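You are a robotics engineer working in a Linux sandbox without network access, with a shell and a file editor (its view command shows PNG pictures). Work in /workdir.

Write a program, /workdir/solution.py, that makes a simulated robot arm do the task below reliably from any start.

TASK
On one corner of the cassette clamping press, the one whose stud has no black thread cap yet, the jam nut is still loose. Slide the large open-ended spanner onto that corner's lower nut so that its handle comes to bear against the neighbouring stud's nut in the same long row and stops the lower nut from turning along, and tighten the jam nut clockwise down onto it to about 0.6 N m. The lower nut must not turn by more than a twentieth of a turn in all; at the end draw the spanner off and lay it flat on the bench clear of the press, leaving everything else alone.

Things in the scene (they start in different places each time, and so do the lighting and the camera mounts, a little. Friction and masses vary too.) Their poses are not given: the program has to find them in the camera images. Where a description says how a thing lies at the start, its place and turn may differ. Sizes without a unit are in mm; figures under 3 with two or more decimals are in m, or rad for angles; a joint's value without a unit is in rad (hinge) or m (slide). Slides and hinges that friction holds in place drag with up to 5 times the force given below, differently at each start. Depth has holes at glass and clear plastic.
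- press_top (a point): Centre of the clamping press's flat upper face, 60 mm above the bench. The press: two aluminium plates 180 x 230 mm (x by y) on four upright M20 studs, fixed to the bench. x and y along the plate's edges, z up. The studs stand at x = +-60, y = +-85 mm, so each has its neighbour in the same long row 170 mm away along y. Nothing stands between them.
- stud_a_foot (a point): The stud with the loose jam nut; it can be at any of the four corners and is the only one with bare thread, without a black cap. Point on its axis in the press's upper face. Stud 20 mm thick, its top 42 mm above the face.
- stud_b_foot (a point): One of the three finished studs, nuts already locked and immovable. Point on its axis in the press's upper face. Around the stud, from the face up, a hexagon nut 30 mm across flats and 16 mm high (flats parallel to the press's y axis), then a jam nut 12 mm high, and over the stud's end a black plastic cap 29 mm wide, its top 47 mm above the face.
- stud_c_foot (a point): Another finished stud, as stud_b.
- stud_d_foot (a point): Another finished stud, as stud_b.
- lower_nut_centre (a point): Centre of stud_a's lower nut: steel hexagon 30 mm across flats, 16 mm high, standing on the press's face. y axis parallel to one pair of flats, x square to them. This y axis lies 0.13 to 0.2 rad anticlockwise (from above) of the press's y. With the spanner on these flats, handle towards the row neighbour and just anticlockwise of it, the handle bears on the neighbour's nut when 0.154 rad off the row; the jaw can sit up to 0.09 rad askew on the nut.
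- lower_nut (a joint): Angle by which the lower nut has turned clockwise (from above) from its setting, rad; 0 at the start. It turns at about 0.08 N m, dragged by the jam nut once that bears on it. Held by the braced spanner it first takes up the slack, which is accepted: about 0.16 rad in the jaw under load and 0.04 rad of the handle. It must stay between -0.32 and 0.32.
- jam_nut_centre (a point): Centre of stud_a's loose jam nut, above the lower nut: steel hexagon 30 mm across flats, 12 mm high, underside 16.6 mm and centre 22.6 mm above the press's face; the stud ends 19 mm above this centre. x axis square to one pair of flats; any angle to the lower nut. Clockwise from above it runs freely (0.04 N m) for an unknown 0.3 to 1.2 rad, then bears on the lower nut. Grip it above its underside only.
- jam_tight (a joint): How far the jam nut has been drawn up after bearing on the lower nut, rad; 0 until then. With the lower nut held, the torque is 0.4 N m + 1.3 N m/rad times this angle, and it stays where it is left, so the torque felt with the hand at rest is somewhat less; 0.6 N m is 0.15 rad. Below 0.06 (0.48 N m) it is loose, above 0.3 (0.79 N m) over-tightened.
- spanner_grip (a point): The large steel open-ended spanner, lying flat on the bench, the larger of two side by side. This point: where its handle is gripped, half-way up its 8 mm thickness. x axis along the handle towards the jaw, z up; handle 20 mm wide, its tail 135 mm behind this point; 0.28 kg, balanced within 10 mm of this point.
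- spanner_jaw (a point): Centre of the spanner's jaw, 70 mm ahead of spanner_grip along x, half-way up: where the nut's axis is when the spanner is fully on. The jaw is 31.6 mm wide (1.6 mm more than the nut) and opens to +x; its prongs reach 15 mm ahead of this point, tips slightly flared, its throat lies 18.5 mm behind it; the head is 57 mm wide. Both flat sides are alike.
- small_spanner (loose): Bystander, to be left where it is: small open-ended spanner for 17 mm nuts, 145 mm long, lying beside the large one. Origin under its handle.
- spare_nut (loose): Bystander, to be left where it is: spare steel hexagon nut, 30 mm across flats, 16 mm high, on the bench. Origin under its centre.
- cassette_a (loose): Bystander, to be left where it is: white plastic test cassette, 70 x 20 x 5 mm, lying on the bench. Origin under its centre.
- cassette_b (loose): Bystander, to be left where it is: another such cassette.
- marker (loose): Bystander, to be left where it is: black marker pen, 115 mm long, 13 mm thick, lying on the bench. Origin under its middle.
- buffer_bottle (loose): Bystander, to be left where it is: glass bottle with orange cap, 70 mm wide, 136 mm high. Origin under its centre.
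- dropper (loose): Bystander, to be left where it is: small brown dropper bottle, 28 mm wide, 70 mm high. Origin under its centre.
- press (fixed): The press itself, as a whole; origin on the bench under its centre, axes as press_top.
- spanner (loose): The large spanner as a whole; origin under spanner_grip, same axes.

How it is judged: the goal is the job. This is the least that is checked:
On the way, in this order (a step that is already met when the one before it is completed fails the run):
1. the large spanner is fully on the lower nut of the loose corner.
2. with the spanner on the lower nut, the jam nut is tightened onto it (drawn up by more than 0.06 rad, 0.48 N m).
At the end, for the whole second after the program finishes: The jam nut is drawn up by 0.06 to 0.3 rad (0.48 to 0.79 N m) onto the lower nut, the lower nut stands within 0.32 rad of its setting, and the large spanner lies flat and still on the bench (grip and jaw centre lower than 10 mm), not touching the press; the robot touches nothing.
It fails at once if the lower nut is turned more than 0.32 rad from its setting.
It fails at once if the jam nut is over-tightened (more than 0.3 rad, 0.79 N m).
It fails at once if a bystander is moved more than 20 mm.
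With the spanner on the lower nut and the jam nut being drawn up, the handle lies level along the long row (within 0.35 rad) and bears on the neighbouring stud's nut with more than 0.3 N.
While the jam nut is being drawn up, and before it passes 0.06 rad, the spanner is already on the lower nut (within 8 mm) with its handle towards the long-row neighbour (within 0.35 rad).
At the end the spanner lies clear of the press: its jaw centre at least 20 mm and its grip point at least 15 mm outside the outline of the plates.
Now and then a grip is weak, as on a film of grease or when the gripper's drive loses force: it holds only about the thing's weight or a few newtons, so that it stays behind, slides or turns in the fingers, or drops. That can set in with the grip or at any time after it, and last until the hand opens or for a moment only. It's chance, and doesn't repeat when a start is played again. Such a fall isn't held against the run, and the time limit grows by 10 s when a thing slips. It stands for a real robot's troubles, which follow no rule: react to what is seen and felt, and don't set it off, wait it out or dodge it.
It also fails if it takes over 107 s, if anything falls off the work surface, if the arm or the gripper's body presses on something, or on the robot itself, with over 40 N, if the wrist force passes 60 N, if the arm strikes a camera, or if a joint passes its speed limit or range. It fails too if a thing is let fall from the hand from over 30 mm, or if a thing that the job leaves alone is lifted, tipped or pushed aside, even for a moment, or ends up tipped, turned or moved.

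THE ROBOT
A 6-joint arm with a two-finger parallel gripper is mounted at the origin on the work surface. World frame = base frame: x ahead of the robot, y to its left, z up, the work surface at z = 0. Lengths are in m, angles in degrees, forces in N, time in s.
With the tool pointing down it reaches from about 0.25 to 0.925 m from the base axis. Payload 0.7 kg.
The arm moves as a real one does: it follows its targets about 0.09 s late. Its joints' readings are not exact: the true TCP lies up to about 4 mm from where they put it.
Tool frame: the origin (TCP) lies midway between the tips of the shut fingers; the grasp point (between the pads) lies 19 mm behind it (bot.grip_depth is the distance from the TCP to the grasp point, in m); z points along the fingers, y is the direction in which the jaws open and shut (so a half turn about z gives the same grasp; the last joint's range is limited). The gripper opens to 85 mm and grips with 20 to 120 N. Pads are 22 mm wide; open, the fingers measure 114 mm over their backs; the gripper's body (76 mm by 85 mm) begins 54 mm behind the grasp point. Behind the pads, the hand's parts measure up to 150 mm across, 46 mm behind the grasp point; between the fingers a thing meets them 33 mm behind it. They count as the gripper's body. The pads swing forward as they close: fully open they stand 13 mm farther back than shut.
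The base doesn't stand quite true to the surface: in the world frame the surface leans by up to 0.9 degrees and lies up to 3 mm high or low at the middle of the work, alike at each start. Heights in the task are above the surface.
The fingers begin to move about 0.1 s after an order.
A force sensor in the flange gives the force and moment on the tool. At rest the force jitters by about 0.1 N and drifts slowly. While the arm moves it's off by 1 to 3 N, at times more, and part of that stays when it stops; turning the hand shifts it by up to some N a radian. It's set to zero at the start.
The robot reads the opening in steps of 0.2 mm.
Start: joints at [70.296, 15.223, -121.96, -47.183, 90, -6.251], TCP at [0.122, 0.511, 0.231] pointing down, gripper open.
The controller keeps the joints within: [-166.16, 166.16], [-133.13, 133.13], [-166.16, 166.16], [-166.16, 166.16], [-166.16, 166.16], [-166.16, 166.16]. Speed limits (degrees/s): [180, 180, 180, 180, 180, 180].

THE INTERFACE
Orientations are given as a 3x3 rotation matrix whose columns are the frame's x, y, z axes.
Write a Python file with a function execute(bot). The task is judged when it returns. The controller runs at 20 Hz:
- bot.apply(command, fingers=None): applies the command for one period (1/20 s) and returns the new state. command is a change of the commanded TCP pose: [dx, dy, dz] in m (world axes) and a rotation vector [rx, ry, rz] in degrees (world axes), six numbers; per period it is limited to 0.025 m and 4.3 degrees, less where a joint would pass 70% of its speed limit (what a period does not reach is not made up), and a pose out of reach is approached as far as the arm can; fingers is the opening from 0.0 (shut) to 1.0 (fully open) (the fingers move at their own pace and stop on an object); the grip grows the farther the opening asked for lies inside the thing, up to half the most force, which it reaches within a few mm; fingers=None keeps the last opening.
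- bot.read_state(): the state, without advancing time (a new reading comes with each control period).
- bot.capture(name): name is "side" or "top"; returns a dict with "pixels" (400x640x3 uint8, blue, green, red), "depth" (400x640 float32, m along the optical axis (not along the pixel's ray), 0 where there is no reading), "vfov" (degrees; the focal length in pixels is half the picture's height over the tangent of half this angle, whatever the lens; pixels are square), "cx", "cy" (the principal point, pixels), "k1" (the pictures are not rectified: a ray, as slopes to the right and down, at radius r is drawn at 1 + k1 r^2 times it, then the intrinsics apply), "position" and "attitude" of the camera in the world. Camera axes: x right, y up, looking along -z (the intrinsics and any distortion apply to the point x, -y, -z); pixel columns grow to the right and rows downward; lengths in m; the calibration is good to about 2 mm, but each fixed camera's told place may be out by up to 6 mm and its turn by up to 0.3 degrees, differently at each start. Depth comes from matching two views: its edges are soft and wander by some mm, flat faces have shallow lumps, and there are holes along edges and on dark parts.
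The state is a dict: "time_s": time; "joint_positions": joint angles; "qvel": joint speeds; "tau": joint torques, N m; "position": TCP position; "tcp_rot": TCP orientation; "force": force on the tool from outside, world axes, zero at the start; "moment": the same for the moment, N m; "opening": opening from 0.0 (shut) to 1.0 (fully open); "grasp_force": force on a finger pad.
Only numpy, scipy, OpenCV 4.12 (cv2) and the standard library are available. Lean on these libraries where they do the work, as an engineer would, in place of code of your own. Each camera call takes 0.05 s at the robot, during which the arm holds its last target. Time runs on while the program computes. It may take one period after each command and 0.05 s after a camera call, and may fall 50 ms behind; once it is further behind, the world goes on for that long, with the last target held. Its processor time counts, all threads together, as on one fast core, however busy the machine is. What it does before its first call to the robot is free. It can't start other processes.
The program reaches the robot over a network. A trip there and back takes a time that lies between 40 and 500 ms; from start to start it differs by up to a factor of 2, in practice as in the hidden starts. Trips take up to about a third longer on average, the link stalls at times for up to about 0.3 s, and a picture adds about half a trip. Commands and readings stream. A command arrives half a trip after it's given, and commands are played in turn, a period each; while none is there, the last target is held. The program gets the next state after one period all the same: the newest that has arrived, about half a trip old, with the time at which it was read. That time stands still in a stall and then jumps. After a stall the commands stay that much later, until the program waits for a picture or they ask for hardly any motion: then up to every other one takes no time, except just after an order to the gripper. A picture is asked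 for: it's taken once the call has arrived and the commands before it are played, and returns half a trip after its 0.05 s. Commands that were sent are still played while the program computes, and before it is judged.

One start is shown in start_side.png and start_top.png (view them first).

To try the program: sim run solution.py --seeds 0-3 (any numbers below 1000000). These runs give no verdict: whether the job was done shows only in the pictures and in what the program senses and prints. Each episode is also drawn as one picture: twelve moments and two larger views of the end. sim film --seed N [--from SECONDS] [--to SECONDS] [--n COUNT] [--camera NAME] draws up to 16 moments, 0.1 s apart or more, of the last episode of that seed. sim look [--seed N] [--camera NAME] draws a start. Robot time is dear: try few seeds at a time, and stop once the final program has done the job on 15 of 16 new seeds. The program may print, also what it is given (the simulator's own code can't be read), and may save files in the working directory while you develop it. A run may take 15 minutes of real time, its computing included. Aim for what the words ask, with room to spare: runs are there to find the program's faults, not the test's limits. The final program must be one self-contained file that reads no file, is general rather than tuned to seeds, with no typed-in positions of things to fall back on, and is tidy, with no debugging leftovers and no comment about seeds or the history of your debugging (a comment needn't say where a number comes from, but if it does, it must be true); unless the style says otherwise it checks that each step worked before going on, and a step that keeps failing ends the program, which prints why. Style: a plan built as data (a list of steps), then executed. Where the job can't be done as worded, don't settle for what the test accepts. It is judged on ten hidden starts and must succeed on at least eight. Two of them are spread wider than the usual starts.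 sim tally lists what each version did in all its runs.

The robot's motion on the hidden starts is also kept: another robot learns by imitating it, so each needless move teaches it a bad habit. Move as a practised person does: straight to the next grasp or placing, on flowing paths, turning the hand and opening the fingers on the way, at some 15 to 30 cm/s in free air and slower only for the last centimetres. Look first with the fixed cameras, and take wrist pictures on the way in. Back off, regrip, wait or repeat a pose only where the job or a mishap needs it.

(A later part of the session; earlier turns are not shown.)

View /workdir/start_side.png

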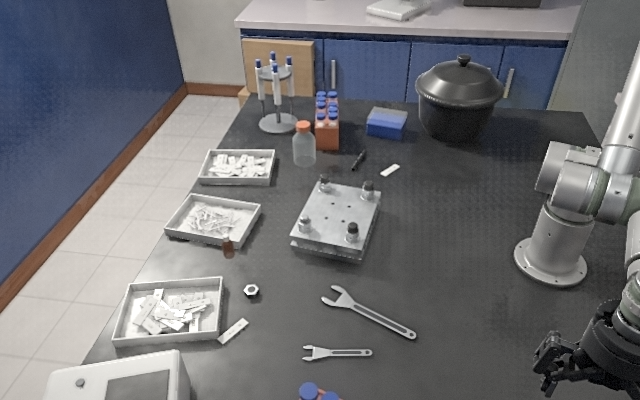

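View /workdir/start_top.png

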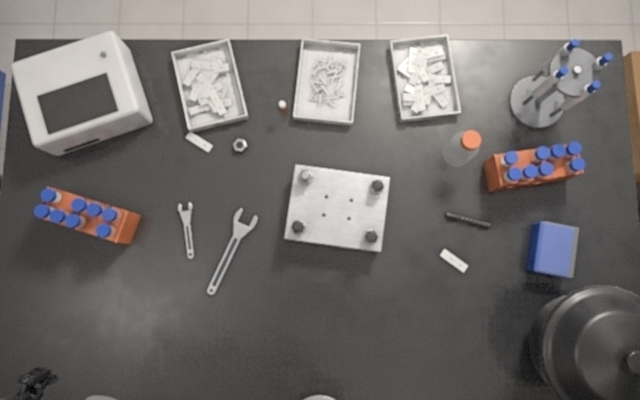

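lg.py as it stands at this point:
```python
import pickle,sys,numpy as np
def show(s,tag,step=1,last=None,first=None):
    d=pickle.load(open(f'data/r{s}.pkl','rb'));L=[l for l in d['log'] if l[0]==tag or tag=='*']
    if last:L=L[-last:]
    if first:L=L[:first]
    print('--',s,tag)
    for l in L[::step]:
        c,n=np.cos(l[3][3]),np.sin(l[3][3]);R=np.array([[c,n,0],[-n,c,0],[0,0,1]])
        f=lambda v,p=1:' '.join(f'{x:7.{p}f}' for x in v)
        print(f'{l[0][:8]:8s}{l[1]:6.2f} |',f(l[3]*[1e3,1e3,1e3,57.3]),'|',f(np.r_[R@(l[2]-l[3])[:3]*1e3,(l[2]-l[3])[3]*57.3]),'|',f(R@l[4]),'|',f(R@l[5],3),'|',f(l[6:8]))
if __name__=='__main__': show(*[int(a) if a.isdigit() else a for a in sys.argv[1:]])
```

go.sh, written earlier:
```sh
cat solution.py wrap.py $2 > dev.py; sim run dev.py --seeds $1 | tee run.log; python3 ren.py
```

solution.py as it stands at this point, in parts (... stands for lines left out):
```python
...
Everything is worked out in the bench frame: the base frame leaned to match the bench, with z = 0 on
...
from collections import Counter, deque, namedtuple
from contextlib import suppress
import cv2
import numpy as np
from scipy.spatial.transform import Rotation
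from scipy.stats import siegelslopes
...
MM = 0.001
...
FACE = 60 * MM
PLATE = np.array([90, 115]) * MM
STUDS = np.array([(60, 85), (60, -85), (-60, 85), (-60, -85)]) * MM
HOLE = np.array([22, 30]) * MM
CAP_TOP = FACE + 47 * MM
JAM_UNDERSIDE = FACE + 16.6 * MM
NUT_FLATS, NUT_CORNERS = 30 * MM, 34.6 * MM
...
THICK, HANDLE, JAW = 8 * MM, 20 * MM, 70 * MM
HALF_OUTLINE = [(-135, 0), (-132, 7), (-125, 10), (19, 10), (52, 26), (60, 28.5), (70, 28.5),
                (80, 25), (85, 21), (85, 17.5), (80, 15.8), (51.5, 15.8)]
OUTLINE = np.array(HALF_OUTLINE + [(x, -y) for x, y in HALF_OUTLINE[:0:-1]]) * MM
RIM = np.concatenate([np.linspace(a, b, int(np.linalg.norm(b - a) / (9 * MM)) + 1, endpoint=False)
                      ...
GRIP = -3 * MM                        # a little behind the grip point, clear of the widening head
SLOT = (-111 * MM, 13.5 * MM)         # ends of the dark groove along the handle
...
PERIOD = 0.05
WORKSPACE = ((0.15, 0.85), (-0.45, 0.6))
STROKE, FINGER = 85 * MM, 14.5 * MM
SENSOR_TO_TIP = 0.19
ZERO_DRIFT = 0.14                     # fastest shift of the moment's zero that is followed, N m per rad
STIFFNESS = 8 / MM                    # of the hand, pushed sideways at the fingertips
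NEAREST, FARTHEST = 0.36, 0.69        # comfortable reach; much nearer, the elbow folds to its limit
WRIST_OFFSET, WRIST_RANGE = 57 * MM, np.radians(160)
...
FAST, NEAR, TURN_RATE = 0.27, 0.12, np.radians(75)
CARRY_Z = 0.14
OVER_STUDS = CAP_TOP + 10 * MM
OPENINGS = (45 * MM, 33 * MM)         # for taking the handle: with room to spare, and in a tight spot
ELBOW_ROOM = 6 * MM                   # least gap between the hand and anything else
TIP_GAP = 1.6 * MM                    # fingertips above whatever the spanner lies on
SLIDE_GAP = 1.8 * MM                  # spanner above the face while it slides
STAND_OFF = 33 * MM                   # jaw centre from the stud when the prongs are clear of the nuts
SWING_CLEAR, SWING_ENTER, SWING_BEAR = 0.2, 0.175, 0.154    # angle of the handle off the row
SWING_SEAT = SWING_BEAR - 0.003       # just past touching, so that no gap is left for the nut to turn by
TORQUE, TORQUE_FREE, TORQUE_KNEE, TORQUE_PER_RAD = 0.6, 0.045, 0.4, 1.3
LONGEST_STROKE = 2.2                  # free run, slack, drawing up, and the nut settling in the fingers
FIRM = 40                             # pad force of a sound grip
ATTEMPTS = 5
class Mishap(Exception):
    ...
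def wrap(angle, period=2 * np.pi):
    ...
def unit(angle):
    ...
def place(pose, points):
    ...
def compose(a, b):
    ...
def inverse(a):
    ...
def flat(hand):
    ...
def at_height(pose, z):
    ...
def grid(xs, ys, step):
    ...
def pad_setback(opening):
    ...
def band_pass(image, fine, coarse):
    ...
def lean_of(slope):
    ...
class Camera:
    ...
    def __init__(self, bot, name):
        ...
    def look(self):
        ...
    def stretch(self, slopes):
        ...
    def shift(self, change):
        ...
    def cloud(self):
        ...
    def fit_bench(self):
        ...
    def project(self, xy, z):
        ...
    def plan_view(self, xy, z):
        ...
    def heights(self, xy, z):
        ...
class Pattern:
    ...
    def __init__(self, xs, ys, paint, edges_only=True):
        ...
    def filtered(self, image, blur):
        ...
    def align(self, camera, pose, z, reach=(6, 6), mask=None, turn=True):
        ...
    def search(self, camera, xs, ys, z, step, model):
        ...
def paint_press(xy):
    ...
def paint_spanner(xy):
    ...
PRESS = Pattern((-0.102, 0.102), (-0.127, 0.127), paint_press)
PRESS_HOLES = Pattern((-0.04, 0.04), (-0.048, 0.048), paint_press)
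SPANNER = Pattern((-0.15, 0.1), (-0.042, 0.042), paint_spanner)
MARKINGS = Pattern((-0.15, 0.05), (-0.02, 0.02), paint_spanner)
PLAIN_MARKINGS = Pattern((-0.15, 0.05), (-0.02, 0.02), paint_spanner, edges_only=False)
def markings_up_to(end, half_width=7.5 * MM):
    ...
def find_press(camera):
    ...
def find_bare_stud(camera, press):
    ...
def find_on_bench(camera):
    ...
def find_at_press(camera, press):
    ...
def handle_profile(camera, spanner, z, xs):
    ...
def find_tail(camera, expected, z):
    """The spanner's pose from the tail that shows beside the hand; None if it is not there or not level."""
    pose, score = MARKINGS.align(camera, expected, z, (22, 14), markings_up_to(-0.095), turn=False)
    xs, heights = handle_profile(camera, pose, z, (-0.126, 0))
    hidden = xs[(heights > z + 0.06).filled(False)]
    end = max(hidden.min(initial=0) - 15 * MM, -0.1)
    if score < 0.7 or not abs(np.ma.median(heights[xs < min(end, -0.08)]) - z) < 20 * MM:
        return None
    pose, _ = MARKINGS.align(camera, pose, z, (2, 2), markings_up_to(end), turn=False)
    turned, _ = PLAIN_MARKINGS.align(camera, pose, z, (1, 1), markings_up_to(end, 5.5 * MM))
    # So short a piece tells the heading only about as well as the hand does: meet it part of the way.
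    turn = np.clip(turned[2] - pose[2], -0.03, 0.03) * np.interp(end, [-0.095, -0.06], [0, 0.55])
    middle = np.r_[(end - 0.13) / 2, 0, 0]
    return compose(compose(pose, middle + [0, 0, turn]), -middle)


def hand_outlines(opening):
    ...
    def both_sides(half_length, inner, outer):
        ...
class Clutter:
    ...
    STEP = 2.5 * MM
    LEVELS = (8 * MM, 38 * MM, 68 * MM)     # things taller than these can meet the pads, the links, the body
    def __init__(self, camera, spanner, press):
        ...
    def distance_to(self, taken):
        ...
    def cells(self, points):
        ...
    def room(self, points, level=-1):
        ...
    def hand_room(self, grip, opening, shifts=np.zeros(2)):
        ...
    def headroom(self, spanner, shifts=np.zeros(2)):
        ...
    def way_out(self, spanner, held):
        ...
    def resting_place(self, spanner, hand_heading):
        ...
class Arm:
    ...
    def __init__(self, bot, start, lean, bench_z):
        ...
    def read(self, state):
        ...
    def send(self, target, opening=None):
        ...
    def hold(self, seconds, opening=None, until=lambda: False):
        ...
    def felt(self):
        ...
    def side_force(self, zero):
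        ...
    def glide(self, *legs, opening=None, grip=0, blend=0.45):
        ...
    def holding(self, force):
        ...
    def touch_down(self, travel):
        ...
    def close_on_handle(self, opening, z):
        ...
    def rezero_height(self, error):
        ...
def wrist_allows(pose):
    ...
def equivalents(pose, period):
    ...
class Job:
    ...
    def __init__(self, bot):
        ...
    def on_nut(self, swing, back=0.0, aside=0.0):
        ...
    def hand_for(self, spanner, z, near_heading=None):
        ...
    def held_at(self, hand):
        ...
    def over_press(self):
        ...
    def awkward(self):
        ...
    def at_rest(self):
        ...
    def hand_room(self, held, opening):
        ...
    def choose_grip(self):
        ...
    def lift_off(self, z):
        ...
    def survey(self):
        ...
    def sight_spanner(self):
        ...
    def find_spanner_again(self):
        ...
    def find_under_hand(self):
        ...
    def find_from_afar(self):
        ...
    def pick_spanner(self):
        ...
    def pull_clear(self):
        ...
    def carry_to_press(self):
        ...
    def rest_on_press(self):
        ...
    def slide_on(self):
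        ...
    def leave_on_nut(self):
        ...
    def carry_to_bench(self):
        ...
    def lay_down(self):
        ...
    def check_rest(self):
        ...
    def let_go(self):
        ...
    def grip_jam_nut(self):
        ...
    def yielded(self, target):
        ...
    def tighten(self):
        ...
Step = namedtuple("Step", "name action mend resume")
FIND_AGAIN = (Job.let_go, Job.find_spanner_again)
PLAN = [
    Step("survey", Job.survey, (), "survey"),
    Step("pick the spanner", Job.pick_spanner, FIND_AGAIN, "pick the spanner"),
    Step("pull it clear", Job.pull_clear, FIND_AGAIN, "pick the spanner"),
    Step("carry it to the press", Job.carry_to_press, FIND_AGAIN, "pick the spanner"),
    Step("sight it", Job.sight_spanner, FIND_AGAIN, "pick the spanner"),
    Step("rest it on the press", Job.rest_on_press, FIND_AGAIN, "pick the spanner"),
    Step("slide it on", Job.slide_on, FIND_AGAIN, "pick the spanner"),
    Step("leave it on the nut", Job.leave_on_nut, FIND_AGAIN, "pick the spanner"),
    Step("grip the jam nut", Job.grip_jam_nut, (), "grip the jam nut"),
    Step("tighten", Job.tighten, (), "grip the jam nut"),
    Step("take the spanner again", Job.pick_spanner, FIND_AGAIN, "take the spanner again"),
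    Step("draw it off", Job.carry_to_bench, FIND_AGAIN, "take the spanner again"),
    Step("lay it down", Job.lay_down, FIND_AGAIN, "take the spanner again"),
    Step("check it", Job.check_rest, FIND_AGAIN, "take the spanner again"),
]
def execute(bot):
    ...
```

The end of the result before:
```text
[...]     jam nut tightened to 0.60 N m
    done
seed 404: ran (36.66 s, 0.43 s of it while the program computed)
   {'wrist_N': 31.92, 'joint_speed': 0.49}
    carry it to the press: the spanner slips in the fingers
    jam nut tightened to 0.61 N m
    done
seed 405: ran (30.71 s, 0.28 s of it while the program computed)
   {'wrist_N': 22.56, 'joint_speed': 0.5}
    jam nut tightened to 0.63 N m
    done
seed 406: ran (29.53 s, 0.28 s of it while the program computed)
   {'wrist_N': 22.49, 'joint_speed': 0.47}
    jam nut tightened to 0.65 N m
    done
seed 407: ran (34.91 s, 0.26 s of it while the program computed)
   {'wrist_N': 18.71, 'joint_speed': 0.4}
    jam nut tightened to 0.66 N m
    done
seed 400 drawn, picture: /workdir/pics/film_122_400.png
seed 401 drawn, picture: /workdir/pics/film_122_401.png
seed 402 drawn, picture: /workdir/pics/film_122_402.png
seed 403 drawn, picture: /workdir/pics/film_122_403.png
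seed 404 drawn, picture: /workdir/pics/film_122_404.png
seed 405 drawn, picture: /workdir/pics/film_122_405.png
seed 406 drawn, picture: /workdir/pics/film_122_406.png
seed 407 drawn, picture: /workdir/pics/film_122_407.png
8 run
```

```bash
cd /workdir && sim run solution.py --seeds 408-415 | grep -v "printed:" | sed 's/peaks.*limit)://'; sim tally | tail -5; python3 - <<'E'
import cv2,glob,numpy as np
ims=[]
for s in range(400,416):
    f=sorted(glob.glob(f'/workdir/pics/film_*_{s}.png'))[-1];im=cv2.imread(f)[675:,600:];im=cv2.resize(im[150:420,130:530],(440,297));cv2.putText(im,str(s),(5,22),0,.7,(0,255,255),2);ims.append(im)
cv2.imwrite('/workdir/pics/a.png',np.vstack([np.hstack(ims[i:i+4]) for i in range(0,16,4)]))
E
```

View /workdir/pics/a.png

View /workdir/pics/film_122_404.png

```text
seed 408: ran (34.18 s, 0.27 s of it while the program computed)
   {'wrist_N': 18.22, 'joint_speed': 0.51}
    jam nut tightened to 0.61 N m
    done
seed 409: ran (28.72 s, 0.26 s of it while the program computed)
   {'wrist_N': 25.92, 'joint_speed': 0.48}
    jam nut tightened to 0.62 N m
    done
seed 410: ran (39.86 s, 0.48 s of it while the program computed)
   {'wrist_N': 31.4, 'joint_speed': 0.5}
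    carry it to the press: the spanner slips in the fingers
    jam nut tightened to 0.62 N m
    done
seed 411: ran (30.08 s, 0.27 s of it while the program computed)
   {'wrist_N': 26.26, 'joint_speed': 0.46}
    jam nut tightened to 0.60 N m
    done
seed 412: ran (28.92 s, 0.32 s of it while the program computed)
   {'wrist_N': 19.51, 'joint_speed': 0.48}
    jam nut tightened to 0.66 N m
    done
seed 413: ran (40.86 s, 0.47 s of it while the program computed)
   {'wrist_N': 24.58, 'joint_speed': 0.5}
    carry it to the press: the spanner slips in the fingers
    jam nut tightened to 0.66 N m
    done
seed 414: stopped at 23.77 s: the force at the wrist passed 60 N (23.77 s, 0.81 s of it while the program computed)
   {'wrist_N': 82.15, 'joint_speed': 0.35}
    leave it on the nut: the spanner is not fully on the nut
seed 415: ran (33.7 s, 0.27 s of it while the program computed)
   {'wrist_N': 31.96, 'joint_speed': 0.45}
    jam nut tightened to 0.63 N m
    draw it off: the spanner slips in the fingers
    done
seed 408 drawn, picture: /workdir/pics/film_130_408.png
seed 409 drawn, picture: /workdir/pics/film_130_409.png
seed 410 drawn, picture: /workdir/pics/film_130_410.png
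seed 411 drawn, picture: /workdir/pics/film_130_411.png
seed 412 drawn, picture: /workdir/pics/film_130_412.png
seed 413 drawn, picture: /workdir/pics/film_130_413.png
seed 414 drawn, picture: /workdir/pics/film_130_414.png
seed 415 drawn, picture: /workdir/pics/film_130_415.png
8 run
version 14, dev.py: 2 runs, on seeds 101,207; peak wrist force 21 N, highest fall 1 mm, largest shift of a thing to be left alone 0 mm
version 15, dev.py: 6 runs, on seeds 0-5; peak wrist force 31 N, highest fall 45 mm, largest shift of a thing to be left alone 7 mm
version 16, solution.py: 8 runs, on seeds 300-307; peak wrist force 26 N, highest fall 1 mm, largest shift of a thing to be left alone 0 mm
version 17, dev.py: 1 runs, on seeds 303; peak wrist force 24 N, highest fall 1 mm, largest shift of a thing to be left alone 0 mm
version 18, solution.py as it stands: 16 runs, on seeds 400-415; peak wrist force 82 N, highest fall 2 mm, largest shift of a thing to be left alone 0 mm
```

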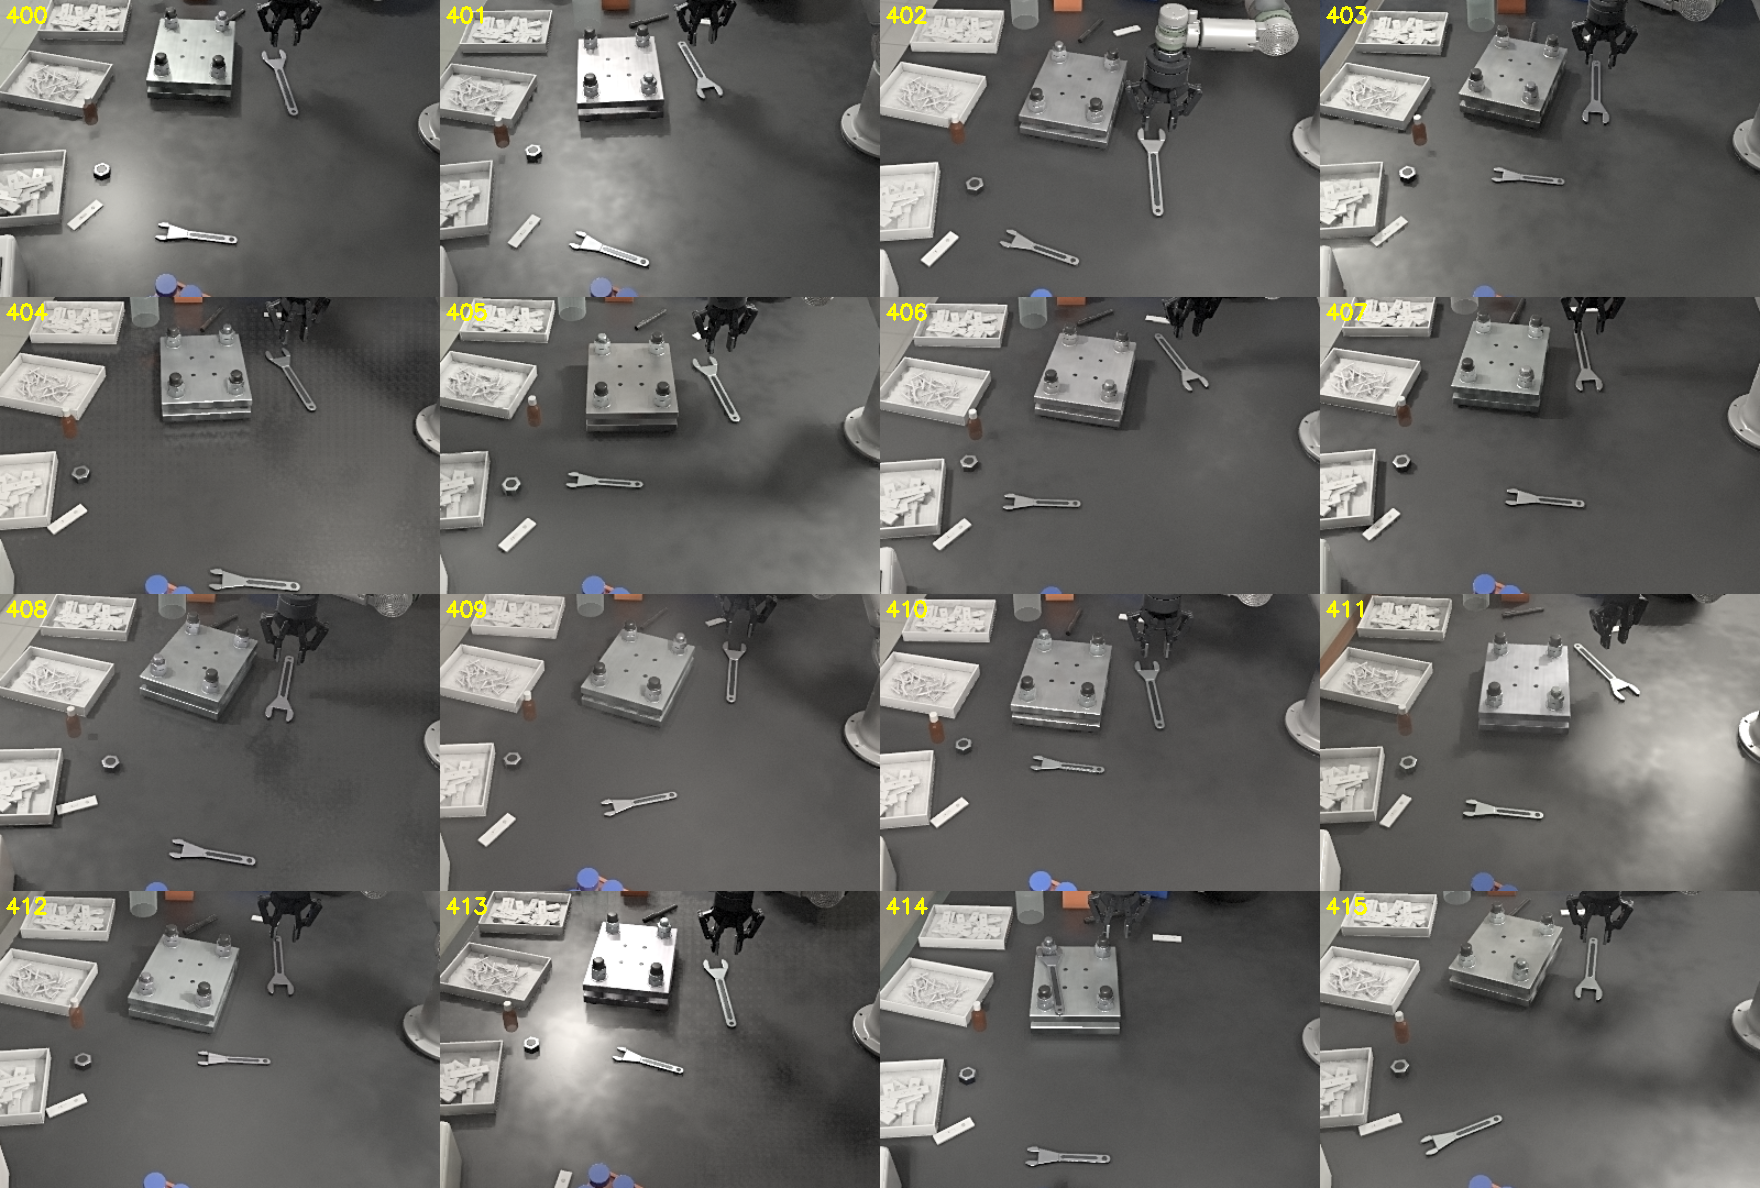

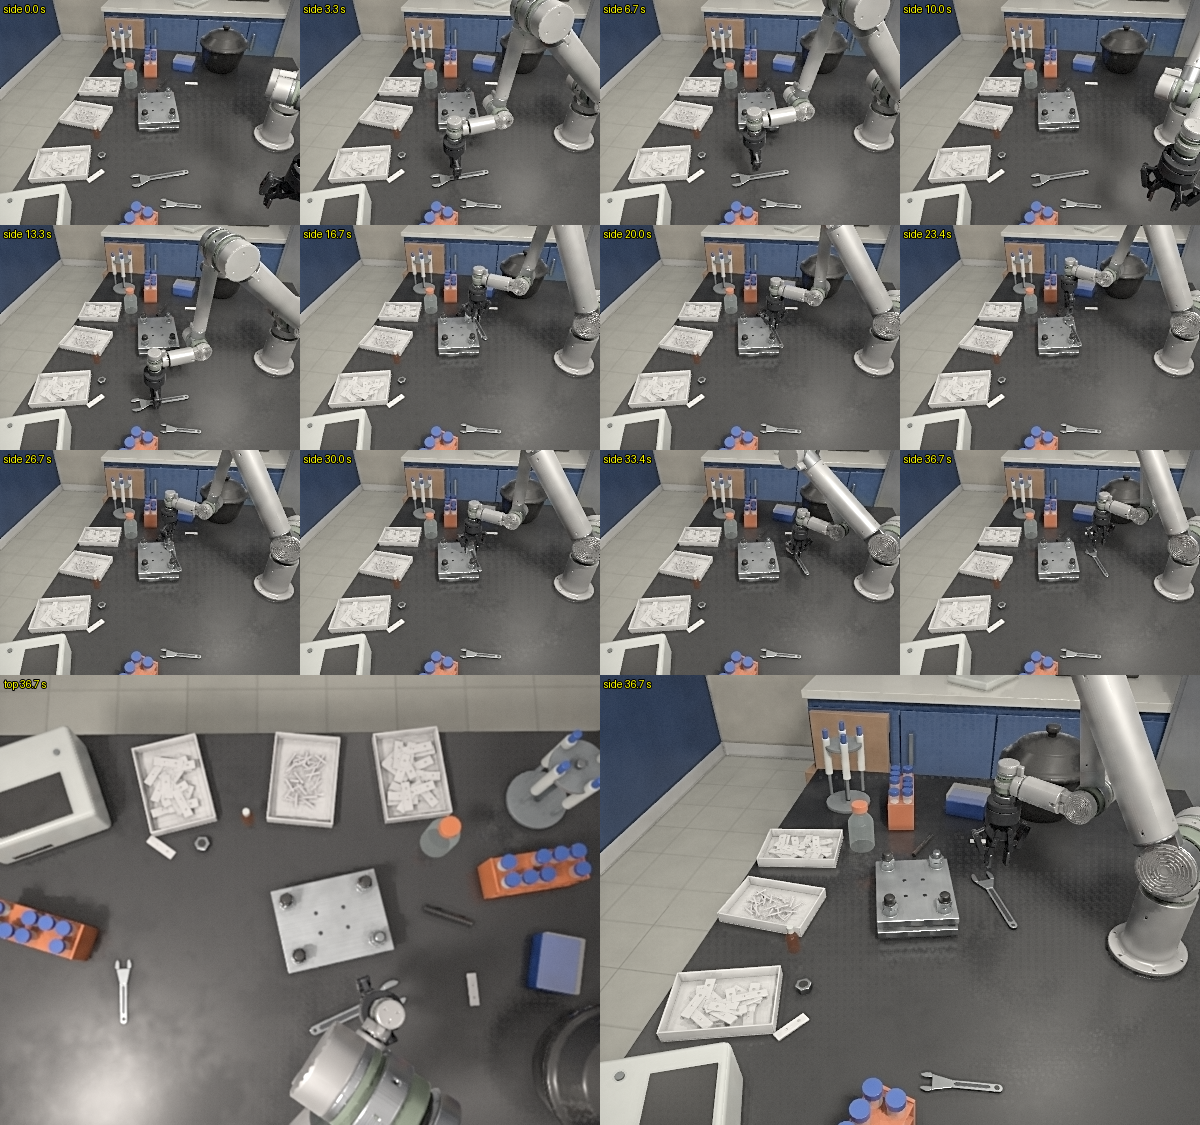

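```bash
cd /workdir && bash go.sh 414; cat sh.py; ls -t data | head -3; python3 lg.py 414 pick_spanner 2 | tail -14
```

View /workdir/pics/film_130_414.png

```text
seed 414: stopped at 24.91 s: the force at the wrist passed 60 N (24.91 s, 0.87 s of it while the program computed)
   {'wrist_N': 60.45, 'joint_speed': 0.35}
    [0.9 pick_spanner] dz 0.7 [6.0 carry_to_press] tail [ 4.9   5.17 -0.11] [10.0 rest_on_press] dz 0.2 [11.8 slide_on] [15.1 leave_on_nut] tail [15.64  0.22 -0.05] leave it on the nut: the spanner is not fully on the nut
    [15.8 let_go] [16.2 find_spanner_again] [20.7 pick_spanner] key 346037
1 run
import pickle,cv2,numpy as np,sys
ims=[]
for s in sys.argv[1:]:
    d=pickle.load(open(f'data/r{s}.pkl','rb'))
    P=[p for p in d['pics'] if p[0]=='find_spanner_again'] or d['pics']
    ims.append(cv2.resize(P[0][2]['pixels'][100:330,150:450],None,fx=2,fy=2,interpolation=cv2.INTER_CUBIC))
while len(ims)%3: ims.append(ims[0]*0)
cv2.imwrite('pics/a.png',np.vstack([np.hstack(ims[i:i+3]) for i in range(0,len(ims),3)]))
r414.pkl
r303.pkl
r5.pkl
pick_spa 23.49 |   705.2   245.5   144.8    24.6 |    44.1   -53.4   -10.0    -5.8 |     1.8    -2.1    -0.9 |   0.023   0.060  -0.102 |    45.1     0.0
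pick_spa 23.58 |   727.4   235.4   141.2    22.6 |    46.4   -52.5   -11.0    -5.9 |     2.0    -1.5     1.3 |   0.053   0.057  -0.078 |    45.1     0.0
pick_spa 23.69 |   753.7   223.4   137.0    20.2 |    41.0   -43.2   -14.6    -5.0 |     1.3    -1.7    -1.4 |   0.004   0.079  -0.096 |    45.1     0.0
pick_spa 23.78 |   775.7   213.4   133.3    18.2 |    30.7   -31.0   -23.6    -3.7 |     2.6    -2.6    -1.4 |   0.022   0.035  -0.067 |    45.1     0.0
pick_spa 23.89 |   798.3   203.0   127.0    16.3 |    14.2   -14.5   -33.2    -1.9 |     2.3    -2.7    -0.2 |   0.003   0.012  -0.072 |    45.1     0.0
pick_spa 23.98 |   810.1   197.2   117.8    15.2 |     4.5    -5.6   -40.6    -0.8 |     3.6    -2.2    -0.4 |  -0.022   0.008  -0.100 |    45.1     0.0
pick_spa 24.09 |   813.9   194.7   101.2    14.7 |     1.5    -2.2   -40.6    -0.3 |     2.1    -1.1     0.4 |   0.016   0.066  -0.105 |    45.1     0.0
pick_spa 24.18 |   815.6   194.7    87.3    14.6 |    -0.1    -1.7   -42.8    -0.2 |     1.9    -2.0     0.3 |   0.041   0.072  -0.122 |    45.1     0.0
pick_spa 24.28 |   817.2   194.8    72.4    14.5 |    -1.7    -1.4   -41.8    -0.1 |     2.7    -2.4     0.1 |   0.085   0.067  -0.127 |    45.1     0.0
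pick_spa 24.38 |   817.4   194.4    55.8    14.5 |    -1.7    -1.0   -35.8    -0.1 |     2.3    -2.4     1.1 |   0.074   0.072  -0.117 |    45.1     0.0
pick_spa 24.48 |   816.5   193.8    39.2    14.5 |    -0.8    -0.7   -27.0    -0.1 |     3.3    -1.7    -0.3 |   0.038   0.072  -0.114 |    45.1     0.0
pick_spa 24.59 |   815.8   193.4    24.7    14.4 |    -0.0    -0.5   -18.0    -0.0 |     2.1    -2.2     0.8 |   0.063   0.072  -0.112 |    45.1     0.0
pick_spa 24.69 |   815.2   193.2    15.1    14.4 |     0.7    -0.4   -10.7    -0.0 |     2.4    -2.7     0.0 |   0.066   0.078  -0.148 |    45.1     0.0
pick_spa 24.78 |   815.5   193.4    11.5    14.4 |     0.3    -0.5    -7.6    -0.0 |   -30.4    -2.5    36.3 |   0.993   6.130   0.735 |    45.1    18.5
```

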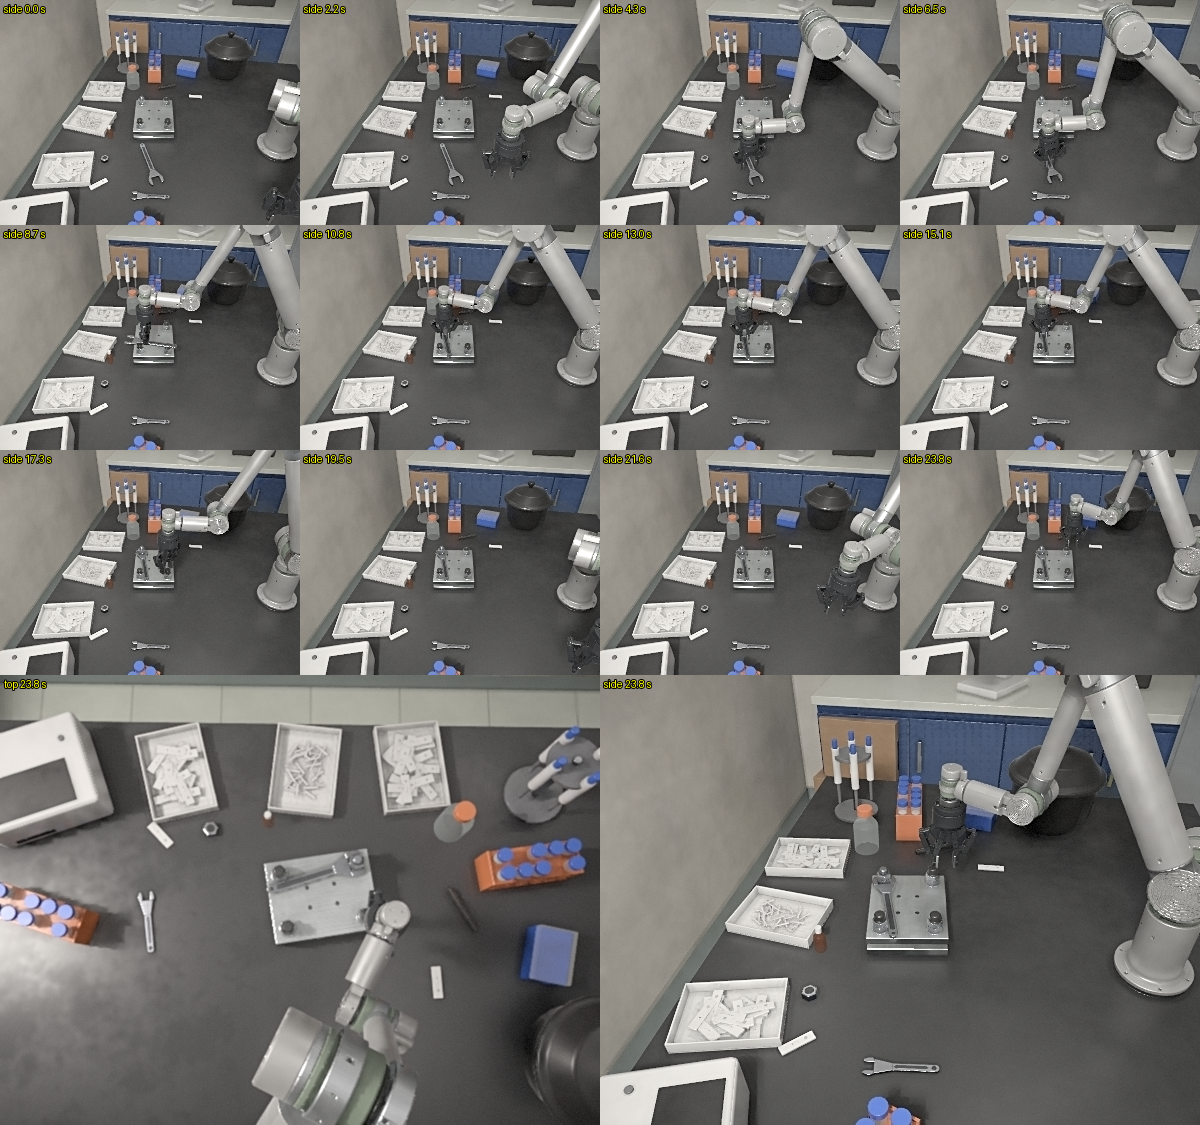

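```bash
cd /workdir && cat > t414.py <<'E'
import pickle,sys,numpy as np,cv2
from solution import *
np.set_printoptions(precision=2,suppress=True,linewidth=200)
def load(n):
    D=pickle.load(open(f'data/r{n}.pkl','rb'));P=D['pics']
    class B:
        shot=P[0][2]
        def capture(s,n): return s.shot
    b=B();cam=Camera(b,'top');cam.origin,cam.axes=D['cam'];j=D['job']
    seat=compose(np.r_[j['stud'],j['row']+SWING_BEAR],np.r_[-JAW,0,0])
    return D,P,b,cam,j,seat
if __name__=='__main__':
  D,P,b,cam,j,seat=load(414);ims=[]
  for tag,n,shot,st in P[2:]:
    if n!='top': continue
    b.shot=shot;cam.look();print(tag)
    v=cam.plan_view(place(seat,grid((-.17,.11),(-.05,.05),MM/4)),FACE+THICK)
    ims.append(np.uint8(np.clip((v-40)*1.8,0,255)))
    if tag=='leave_on_nut':
        for r in ((22,14),(4,6)): p,s=MARKINGS.align(cam,seat,FACE+THICK,r,markings_up_to(-.095),turn=False);print(compose(inverse(seat),p)*1e3,s)
    if tag=='find_spanner_again':
        p,s=find_on_bench(cam);print('bench',p,s);p,s=find_at_press(cam,j['press']);print('press',compose(inverse(seat),p)*1e3,s)
        p,s=MARKINGS.align(cam,seat,FACE+THICK,(10,4),markings_up_to(.035));print('true',compose(inverse(seat),p)*1e3,s)
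        p,s=SPANNER.align(cam,seat,FACE+THICK);print('true whole',compose(inverse(seat),p)*1e3,s)
  cv2.imwrite('pics/a.png',np.vstack(ims))
E
python3 t414.py
```

View /workdir/pics/a.png

```text
sight_spanner
leave_on_nut
[15.63  0.24  0.  ] 0.824874548084933
[-0.37 -0.13  0.  ] 0.8062441121871052
find_spanner_again
bench [0.57 0.06 0.15] 0.46208896065695365
press [-178.36  221.02 4647.28] 0.7992600415242705
true [0.44 0.78 7.58] 0.7376709211444294
true whole [-0.17  0.79 13.61] 0.24210593788523405
```

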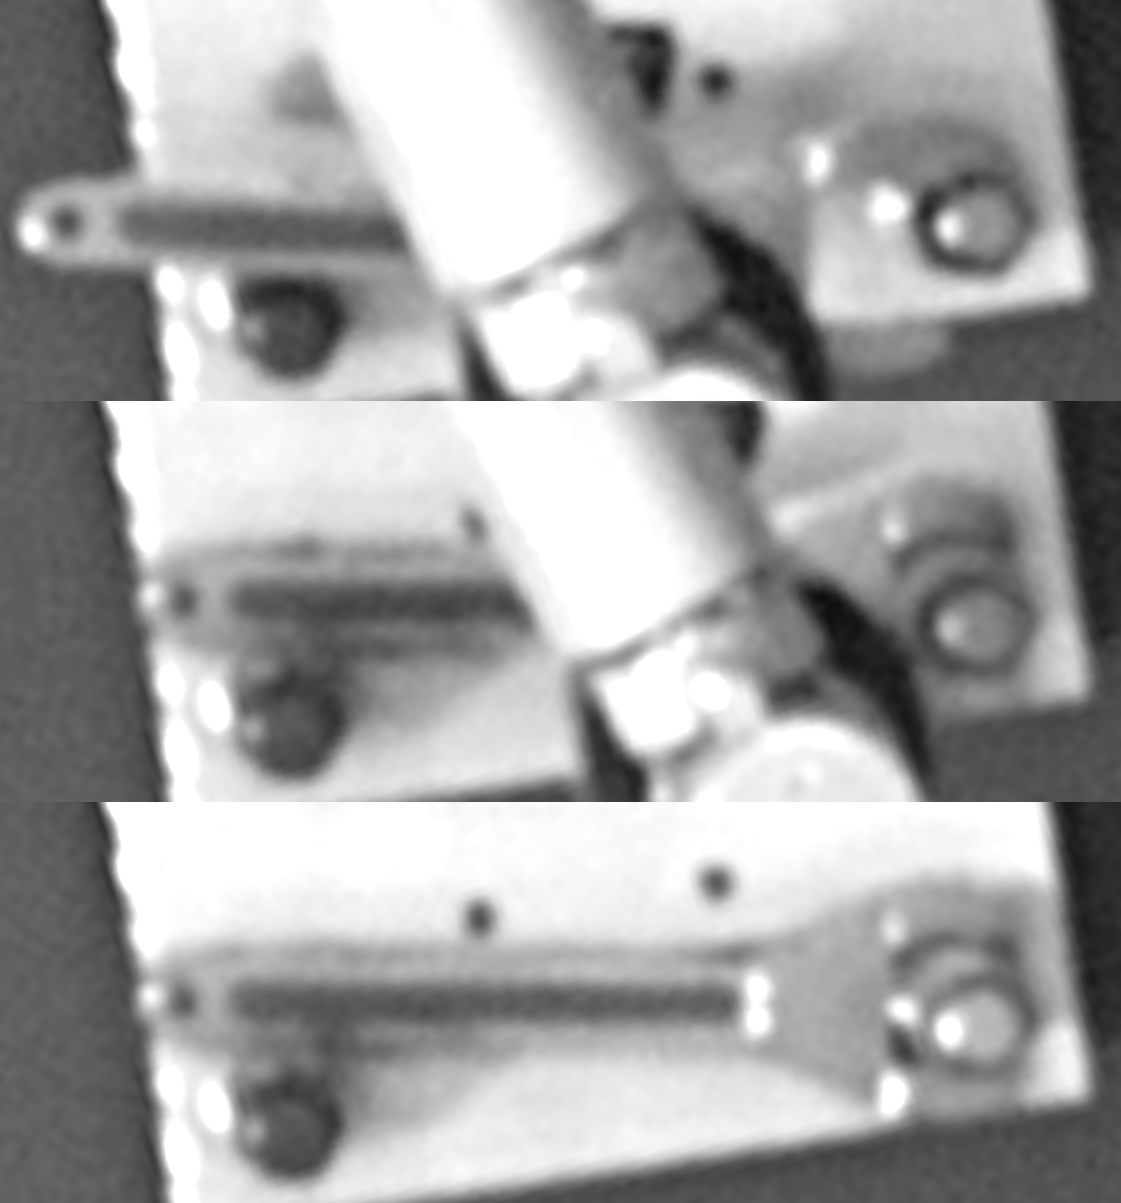

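```bash
cd /workdir && cat > ev.py <<'E'
from t414 import *
import glob
disk=lambda d:cv2.getStructuringElement(cv2.MORPH_ELLIPSE,(d,d))
def unglint(im,d=9): return cv2.morphologyEx(im,cv2.MORPH_OPEN,disk(d))
def bh(im,d=13): return -cv2.morphologyEx(im,cv2.MORPH_BLACKHAT,disk(d))
G=lambda im,s:cv2.GaussianBlur(im,(0,0),s)
F={'now':(lambda im:band_pass(im,.7,4),lambda m:band_pass(m,1.8,4),7.5),
 'bh13':(lambda im:bh(G(im,.7)),lambda m:bh(G(m,1.8)),7.5),
 'bh13n':(lambda im:bh(G(im,.7)),lambda m:bh(G(m,1.8)),5.5),
 'logbh':(lambda im:bh(np.log(G(im,.7).clip(1))),lambda m:bh(G(m,1.8)),7.5),
 'now4':(lambda im:band_pass(im,.7,4),lambda m:band_pass(m,1.8,4),4.5),
 'log':(lambda im:band_pass(np.log(im.clip(1)),.7,4),lambda m:band_pass(m,1.8,4),7.5),
 'log5':(lambda im:band_pass(np.log(im.clip(1)),.7,4),lambda m:band_pass(m,1.8,4),5.5),
 'plain5':(lambda im:np.log(G(im,.7).clip(1)),lambda m:G(m,1.8),5.5)}
res={k:[] for k in F};names=[]
for f in sorted(glob.glob('data/r*.pkl')):
    n=int(f[6:-4]);D,P,b,cam,j,seat=load(n)
    if 'row' not in j: continue
    for tag,nm,shot,st in P[2:]:
        if nm!='top' or tag not in('leave_on_nut','sight_spanner'): continue
        b.shot=shot;cam.look()
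        if tag=='leave_on_nut': pose,z=seat,FACE+THICK
        else: pose,z=compose(np.r_[j['stud'],j['row']+SWING_CLEAR],np.r_[-JAW-STAND_OFF,0,0]),OVER_STUDS+THICK
        margin=np.array([30,14])*MM;wide=grid(*zip(MARKINGS.xy[0,0]-margin,MARKINGS.xy[-1,-1]+margin),MM);im=cam.plan_view(place(pose,wide),z)
        R={k:np.nan_to_num(cv2.matchTemplate(np.float32(a(im)),np.float32(m(MARKINGS.shade)),cv2.TM_CCOEFF_NORMED,mask=markings_up_to(-.095,w*MM))) for k,(a,m,w) in F.items()}
        c=cv2.minMaxLoc(sum(R.values()))[3] if tag!='leave_on_nut' else (30,14)
        names.append((n,tag[:5],c[0]-30))
        for k,r in R.items():
            t=r[max(c[1]-3,0):c[1]+4,max(c[0]-3,0):c[0]+4].max();o=r.copy();o[:,max(c[0]-8,0):c[0]+9]=-1
            res[k].append((t,t-o.max()))
for k,v in res.items():
    v=np.array(v);o=np.argsort(v[:,1])[:4];print(k,len(v),'min score %.2f'%v[:,0].min(),'mean margin %.3f'%v[:,1].mean(),[(names[i],round(float(v[i,1]),3)) for i in o])
E
python3 ev.py
```

```text
now 71 min score 0.81 mean margin 0.111 [((414, 'leave', 0), -0.01), ((414, 'sight', 5), 0.04), ((4, 'leave', 0), 0.057), ((9, 'leave', 0), 0.062)]
bh13 71 min score 0.66 mean margin 0.211 [((414, 'leave', 0), -0.061), ((203, 'leave', 0), 0.082), ((3, 'leave', 0), 0.083), ((2, 'leave', 0), 0.096)]
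bh13n 71 min score 0.62 mean margin 0.259 [((414, 'leave', 0), -0.006), ((203, 'leave', 0), 0.044), ((3, 'leave', 0), 0.071), ((31, 'leave', 0), 0.126)]
logbh 71 min score 0.74 mean margin 0.226 [((414, 'leave', 0), 0.013), ((3, 'leave', 0), 0.122), ((20, 'sight', -13), 0.143), ((203, 'leave', 0), 0.146)]
now4 71 min score 0.86 mean margin 0.240 [((414, 'leave', 0), 0.156), ((9, 'leave', 0), 0.161), ((11, 'sight', -2), 0.163), ((414, 'sight', 5), 0.195)]
log 71 min score 0.84 mean margin 0.122 [((414, 'leave', 0), 0.031), ((414, 'sight', 5), 0.032), ((9, 'leave', 0), 0.066), ((3, 'leave', 0), 0.087)]
log5 71 min score 0.88 mean margin 0.198 [((414, 'leave', 0), 0.108), ((414, 'sight', 5), 0.112), ((9, 'leave', 0), 0.112), ((3, 'leave', 0), 0.149)]
plain5 71 min score 0.90 mean margin 0.368 [((303, 'sight', -12), 0.225), ((3, 'leave', 0), 0.226), ((414, 'sight', 5), 0.232), ((2, 'sight', 7), 0.235)]
```

```bash
cd /workdir && sed -i "s/o\[:,max(c\[0\]-8,0):c\[0\]+9\]=-1/o[max(c[1]-5,0):c[1]+6,max(c[0]-8,0):c[0]+9]=-1/; s/^ 'plain5'/ 'lin5':(lambda im:G(im,.7),lambda m:G(m,1.8),5.5),'lin4':(lambda im:G(im,.7),lambda m:G(m,1.8),4.5),\n 'plain5'/" ev.py && python3 ev.py
python3 - <<'E'
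s=open('/workdir/solution.py').read()
def R(a,b):
    global s
    assert s.count(a)==1,a
    s=s.replace(a,b)
R('''    pose, score = MARKINGS.align(camera, expected, z, (22, 14), markings_up_to(-0.095), turn=False)
''','''    # Plain shades tell the eye from the end of the groove; edges then give the exact place.
    pose, _ = PLAIN_MARKINGS.align(camera, expected, z, (22, 14), markings_up_to(-0.095, 5.5 * MM), turn=False)
    pose, score = MARKINGS.align(camera, pose, z, (2, 2), markings_up_to(-0.095), turn=False)
''')
open('/workdir/sol_new.py','w').write(s)
E
cat > ev2.py <<'E'
from t414 import *
import glob,solution,sol_new
d=[]
for f in sorted(glob.glob('data/r*.pkl')):
    n=int(f[6:-4]);D,P,b,cam,j,seat=load(n)
    if 'row' not in j: continue
    for tag,nm,shot,st in P[2:]:
        if nm!='top' or tag not in('leave_on_nut','sight_spanner'): continue
        b.shot=shot;cam.look()
        if tag=='leave_on_nut': pose,z=seat,FACE+THICK
        else: pose,z=compose(np.r_[j['stud'],j['row']+SWING_CLEAR],np.r_[-JAW-STAND_OFF,0,0]),OVER_STUDS+THICK
        a,c=solution.find_tail(cam,pose,z),sol_new.find_tail(cam,pose,z)
        e=None if a is None or c is None else compose(inverse(a),c)*1e3
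        if e is None or abs(e).max()>.3: print(n,tag,a is None,c is None,e)
        d.append(n)
    b.shot=P[0][2];cam.look()
    if sol_new.find_tail(cam,seat,FACE+THICK) is not None: print('false positive',n)
print(len(d))
E
python3 ev2.py
```

```text
now 71 min score 0.81 mean margin 0.111 [((414, 'leave', 0), -0.01), ((414, 'sight', 5), 0.04), ((4, 'leave', 0), 0.057), ((9, 'leave', 0), 0.062)]
bh13 71 min score 0.66 mean margin 0.211 [((414, 'leave', 0), -0.061), ((203, 'leave', 0), 0.082), ((3, 'leave', 0), 0.083), ((2, 'leave', 0), 0.096)]
bh13n 71 min score 0.62 mean margin 0.257 [((414, 'leave', 0), -0.006), ((203, 'leave', 0), 0.044), ((3, 'leave', 0), 0.071), ((31, 'leave', 0), 0.126)]
logbh 71 min score 0.74 mean margin 0.226 [((414, 'leave', 0), 0.013), ((3, 'leave', 0), 0.122), ((20, 'sight', -13), 0.143), ((203, 'leave', 0), 0.146)]
now4 71 min score 0.86 mean margin 0.240 [((414, 'leave', 0), 0.156), ((9, 'leave', 0), 0.161), ((11, 'sight', -2), 0.163), ((414, 'sight', 5), 0.195)]
log 71 min score 0.84 mean margin 0.122 [((414, 'leave', 0), 0.031), ((414, 'sight', 5), 0.032), ((9, 'leave', 0), 0.066), ((3, 'leave', 0), 0.087)]
log5 71 min score 0.88 mean margin 0.198 [((414, 'leave', 0), 0.108), ((414, 'sight', 5), 0.112), ((9, 'leave', 0), 0.112), ((3, 'leave', 0), 0.149)]
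lin5 71 min score 0.89 mean margin 0.359 [((414, 'sight', 5), 0.212), ((3, 'leave', 0), 0.238), ((15, 'leave', 0), 0.239), ((2, 'sight', 7), 0.239)]
lin4 71 min score 0.91 mean margin 0.375 [((414, 'sight', 5), 0.179), ((9, 'leave', 0), 0.192), ((11, 'sight', -2), 0.201), ((0, 'leave', 0), 0.202)]
plain5 71 min score 0.90 mean margin 0.351 [((31, 'leave', 0), 0.217), ((303, 'sight', -12), 0.225), ((3, 'leave', 0), 0.226), ((414, 'sight', 5), 0.232)]
1 leave_on_nut False False [0.02 0.08 0.9 ]
10 leave_on_nut False False [-0.01 -0.03 -0.55]
11 sight_spanner False False [-0.01 -0.07 -0.78]
11 leave_on_nut False False [-0.03 -0.09 -0.79]
12 leave_on_nut False False [-0.    0.19  1.94]
13 sight_spanner False False [ 0.02 -0.26 -2.66]
13 leave_on_nut False False [-0.    0.12  1.21]
14 sight_spanner False False [-0.02  0.07  0.44]
15 sight_spanner False False [-0.02  0.16  1.74]
15 leave_on_nut False False [-0.    0.03  0.4 ]
16 sight_spanner False False [ 0.01 -0.11 -1.26]
17 leave_on_nut False False [-0.   -0.4  -4.36]
18 leave_on_nut False False [-0.01  0.09  0.9 ]
2 sight_spanner False False [ 0.03 -0.17 -1.66]
2 leave_on_nut False False [ 0.   -0.32 -3.45]
20 sight_spanner False False [0.02 0.08 0.84]
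20 leave_on_nut False False [ 0.01 -0.09 -0.78]
203 sight_spanner False False [-0.01  0.05  0.35]
203 leave_on_nut False False [-0.02  0.18  1.67]
207 sight_spanner False False [ 0.02 -0.44 -4.43]
207 leave_on_nut False False [0.01 0.26 2.89]
244 sight_spanner False False [0.01 0.11 1.08]
244 leave_on_nut False False [0.01 0.4  4.27]
247 leave_on_nut False False [0.01 0.66 7.29]
258 sight_spanner False False [ 0.   -0.06 -0.5 ]
258 leave_on_nut False False [-0.01 -0.1  -0.94]
271 leave_on_nut False False [0.03 0.15 1.93]
3 leave_on_nut False False [-0.02 -0.06 -0.54]
30 leave_on_nut False False [-0.    0.1   0.89]
303 leave_on_nut False False [0.02 0.13 1.55]
31 sight_spanner False False [ 0.01 -0.07 -0.86]
31 leave_on_nut False False [0.01 0.2  2.05]
32 sight_spanner False False [-0.02  0.17  1.55]
4 sight_spanner False False [-0.01 -0.08 -0.84]
414 sight_spanner False False [-0.02  0.08  0.82]
414 leave_on_nut False False [-16.01   0.87  10.56]
6 sight_spanner False False [-0.    0.1   0.85]
7 sight_spanner False False [0.01 0.36 3.57]
7 leave_on_nut False False [-0.02 -0.08 -0.78]
8 sight_spanner False False [0.01 0.08 0.95]
8 leave_on_nut False False [ 0.01 -0.05 -0.45]
9 leave_on_nut False False [0.   0.01 0.36]
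71
```

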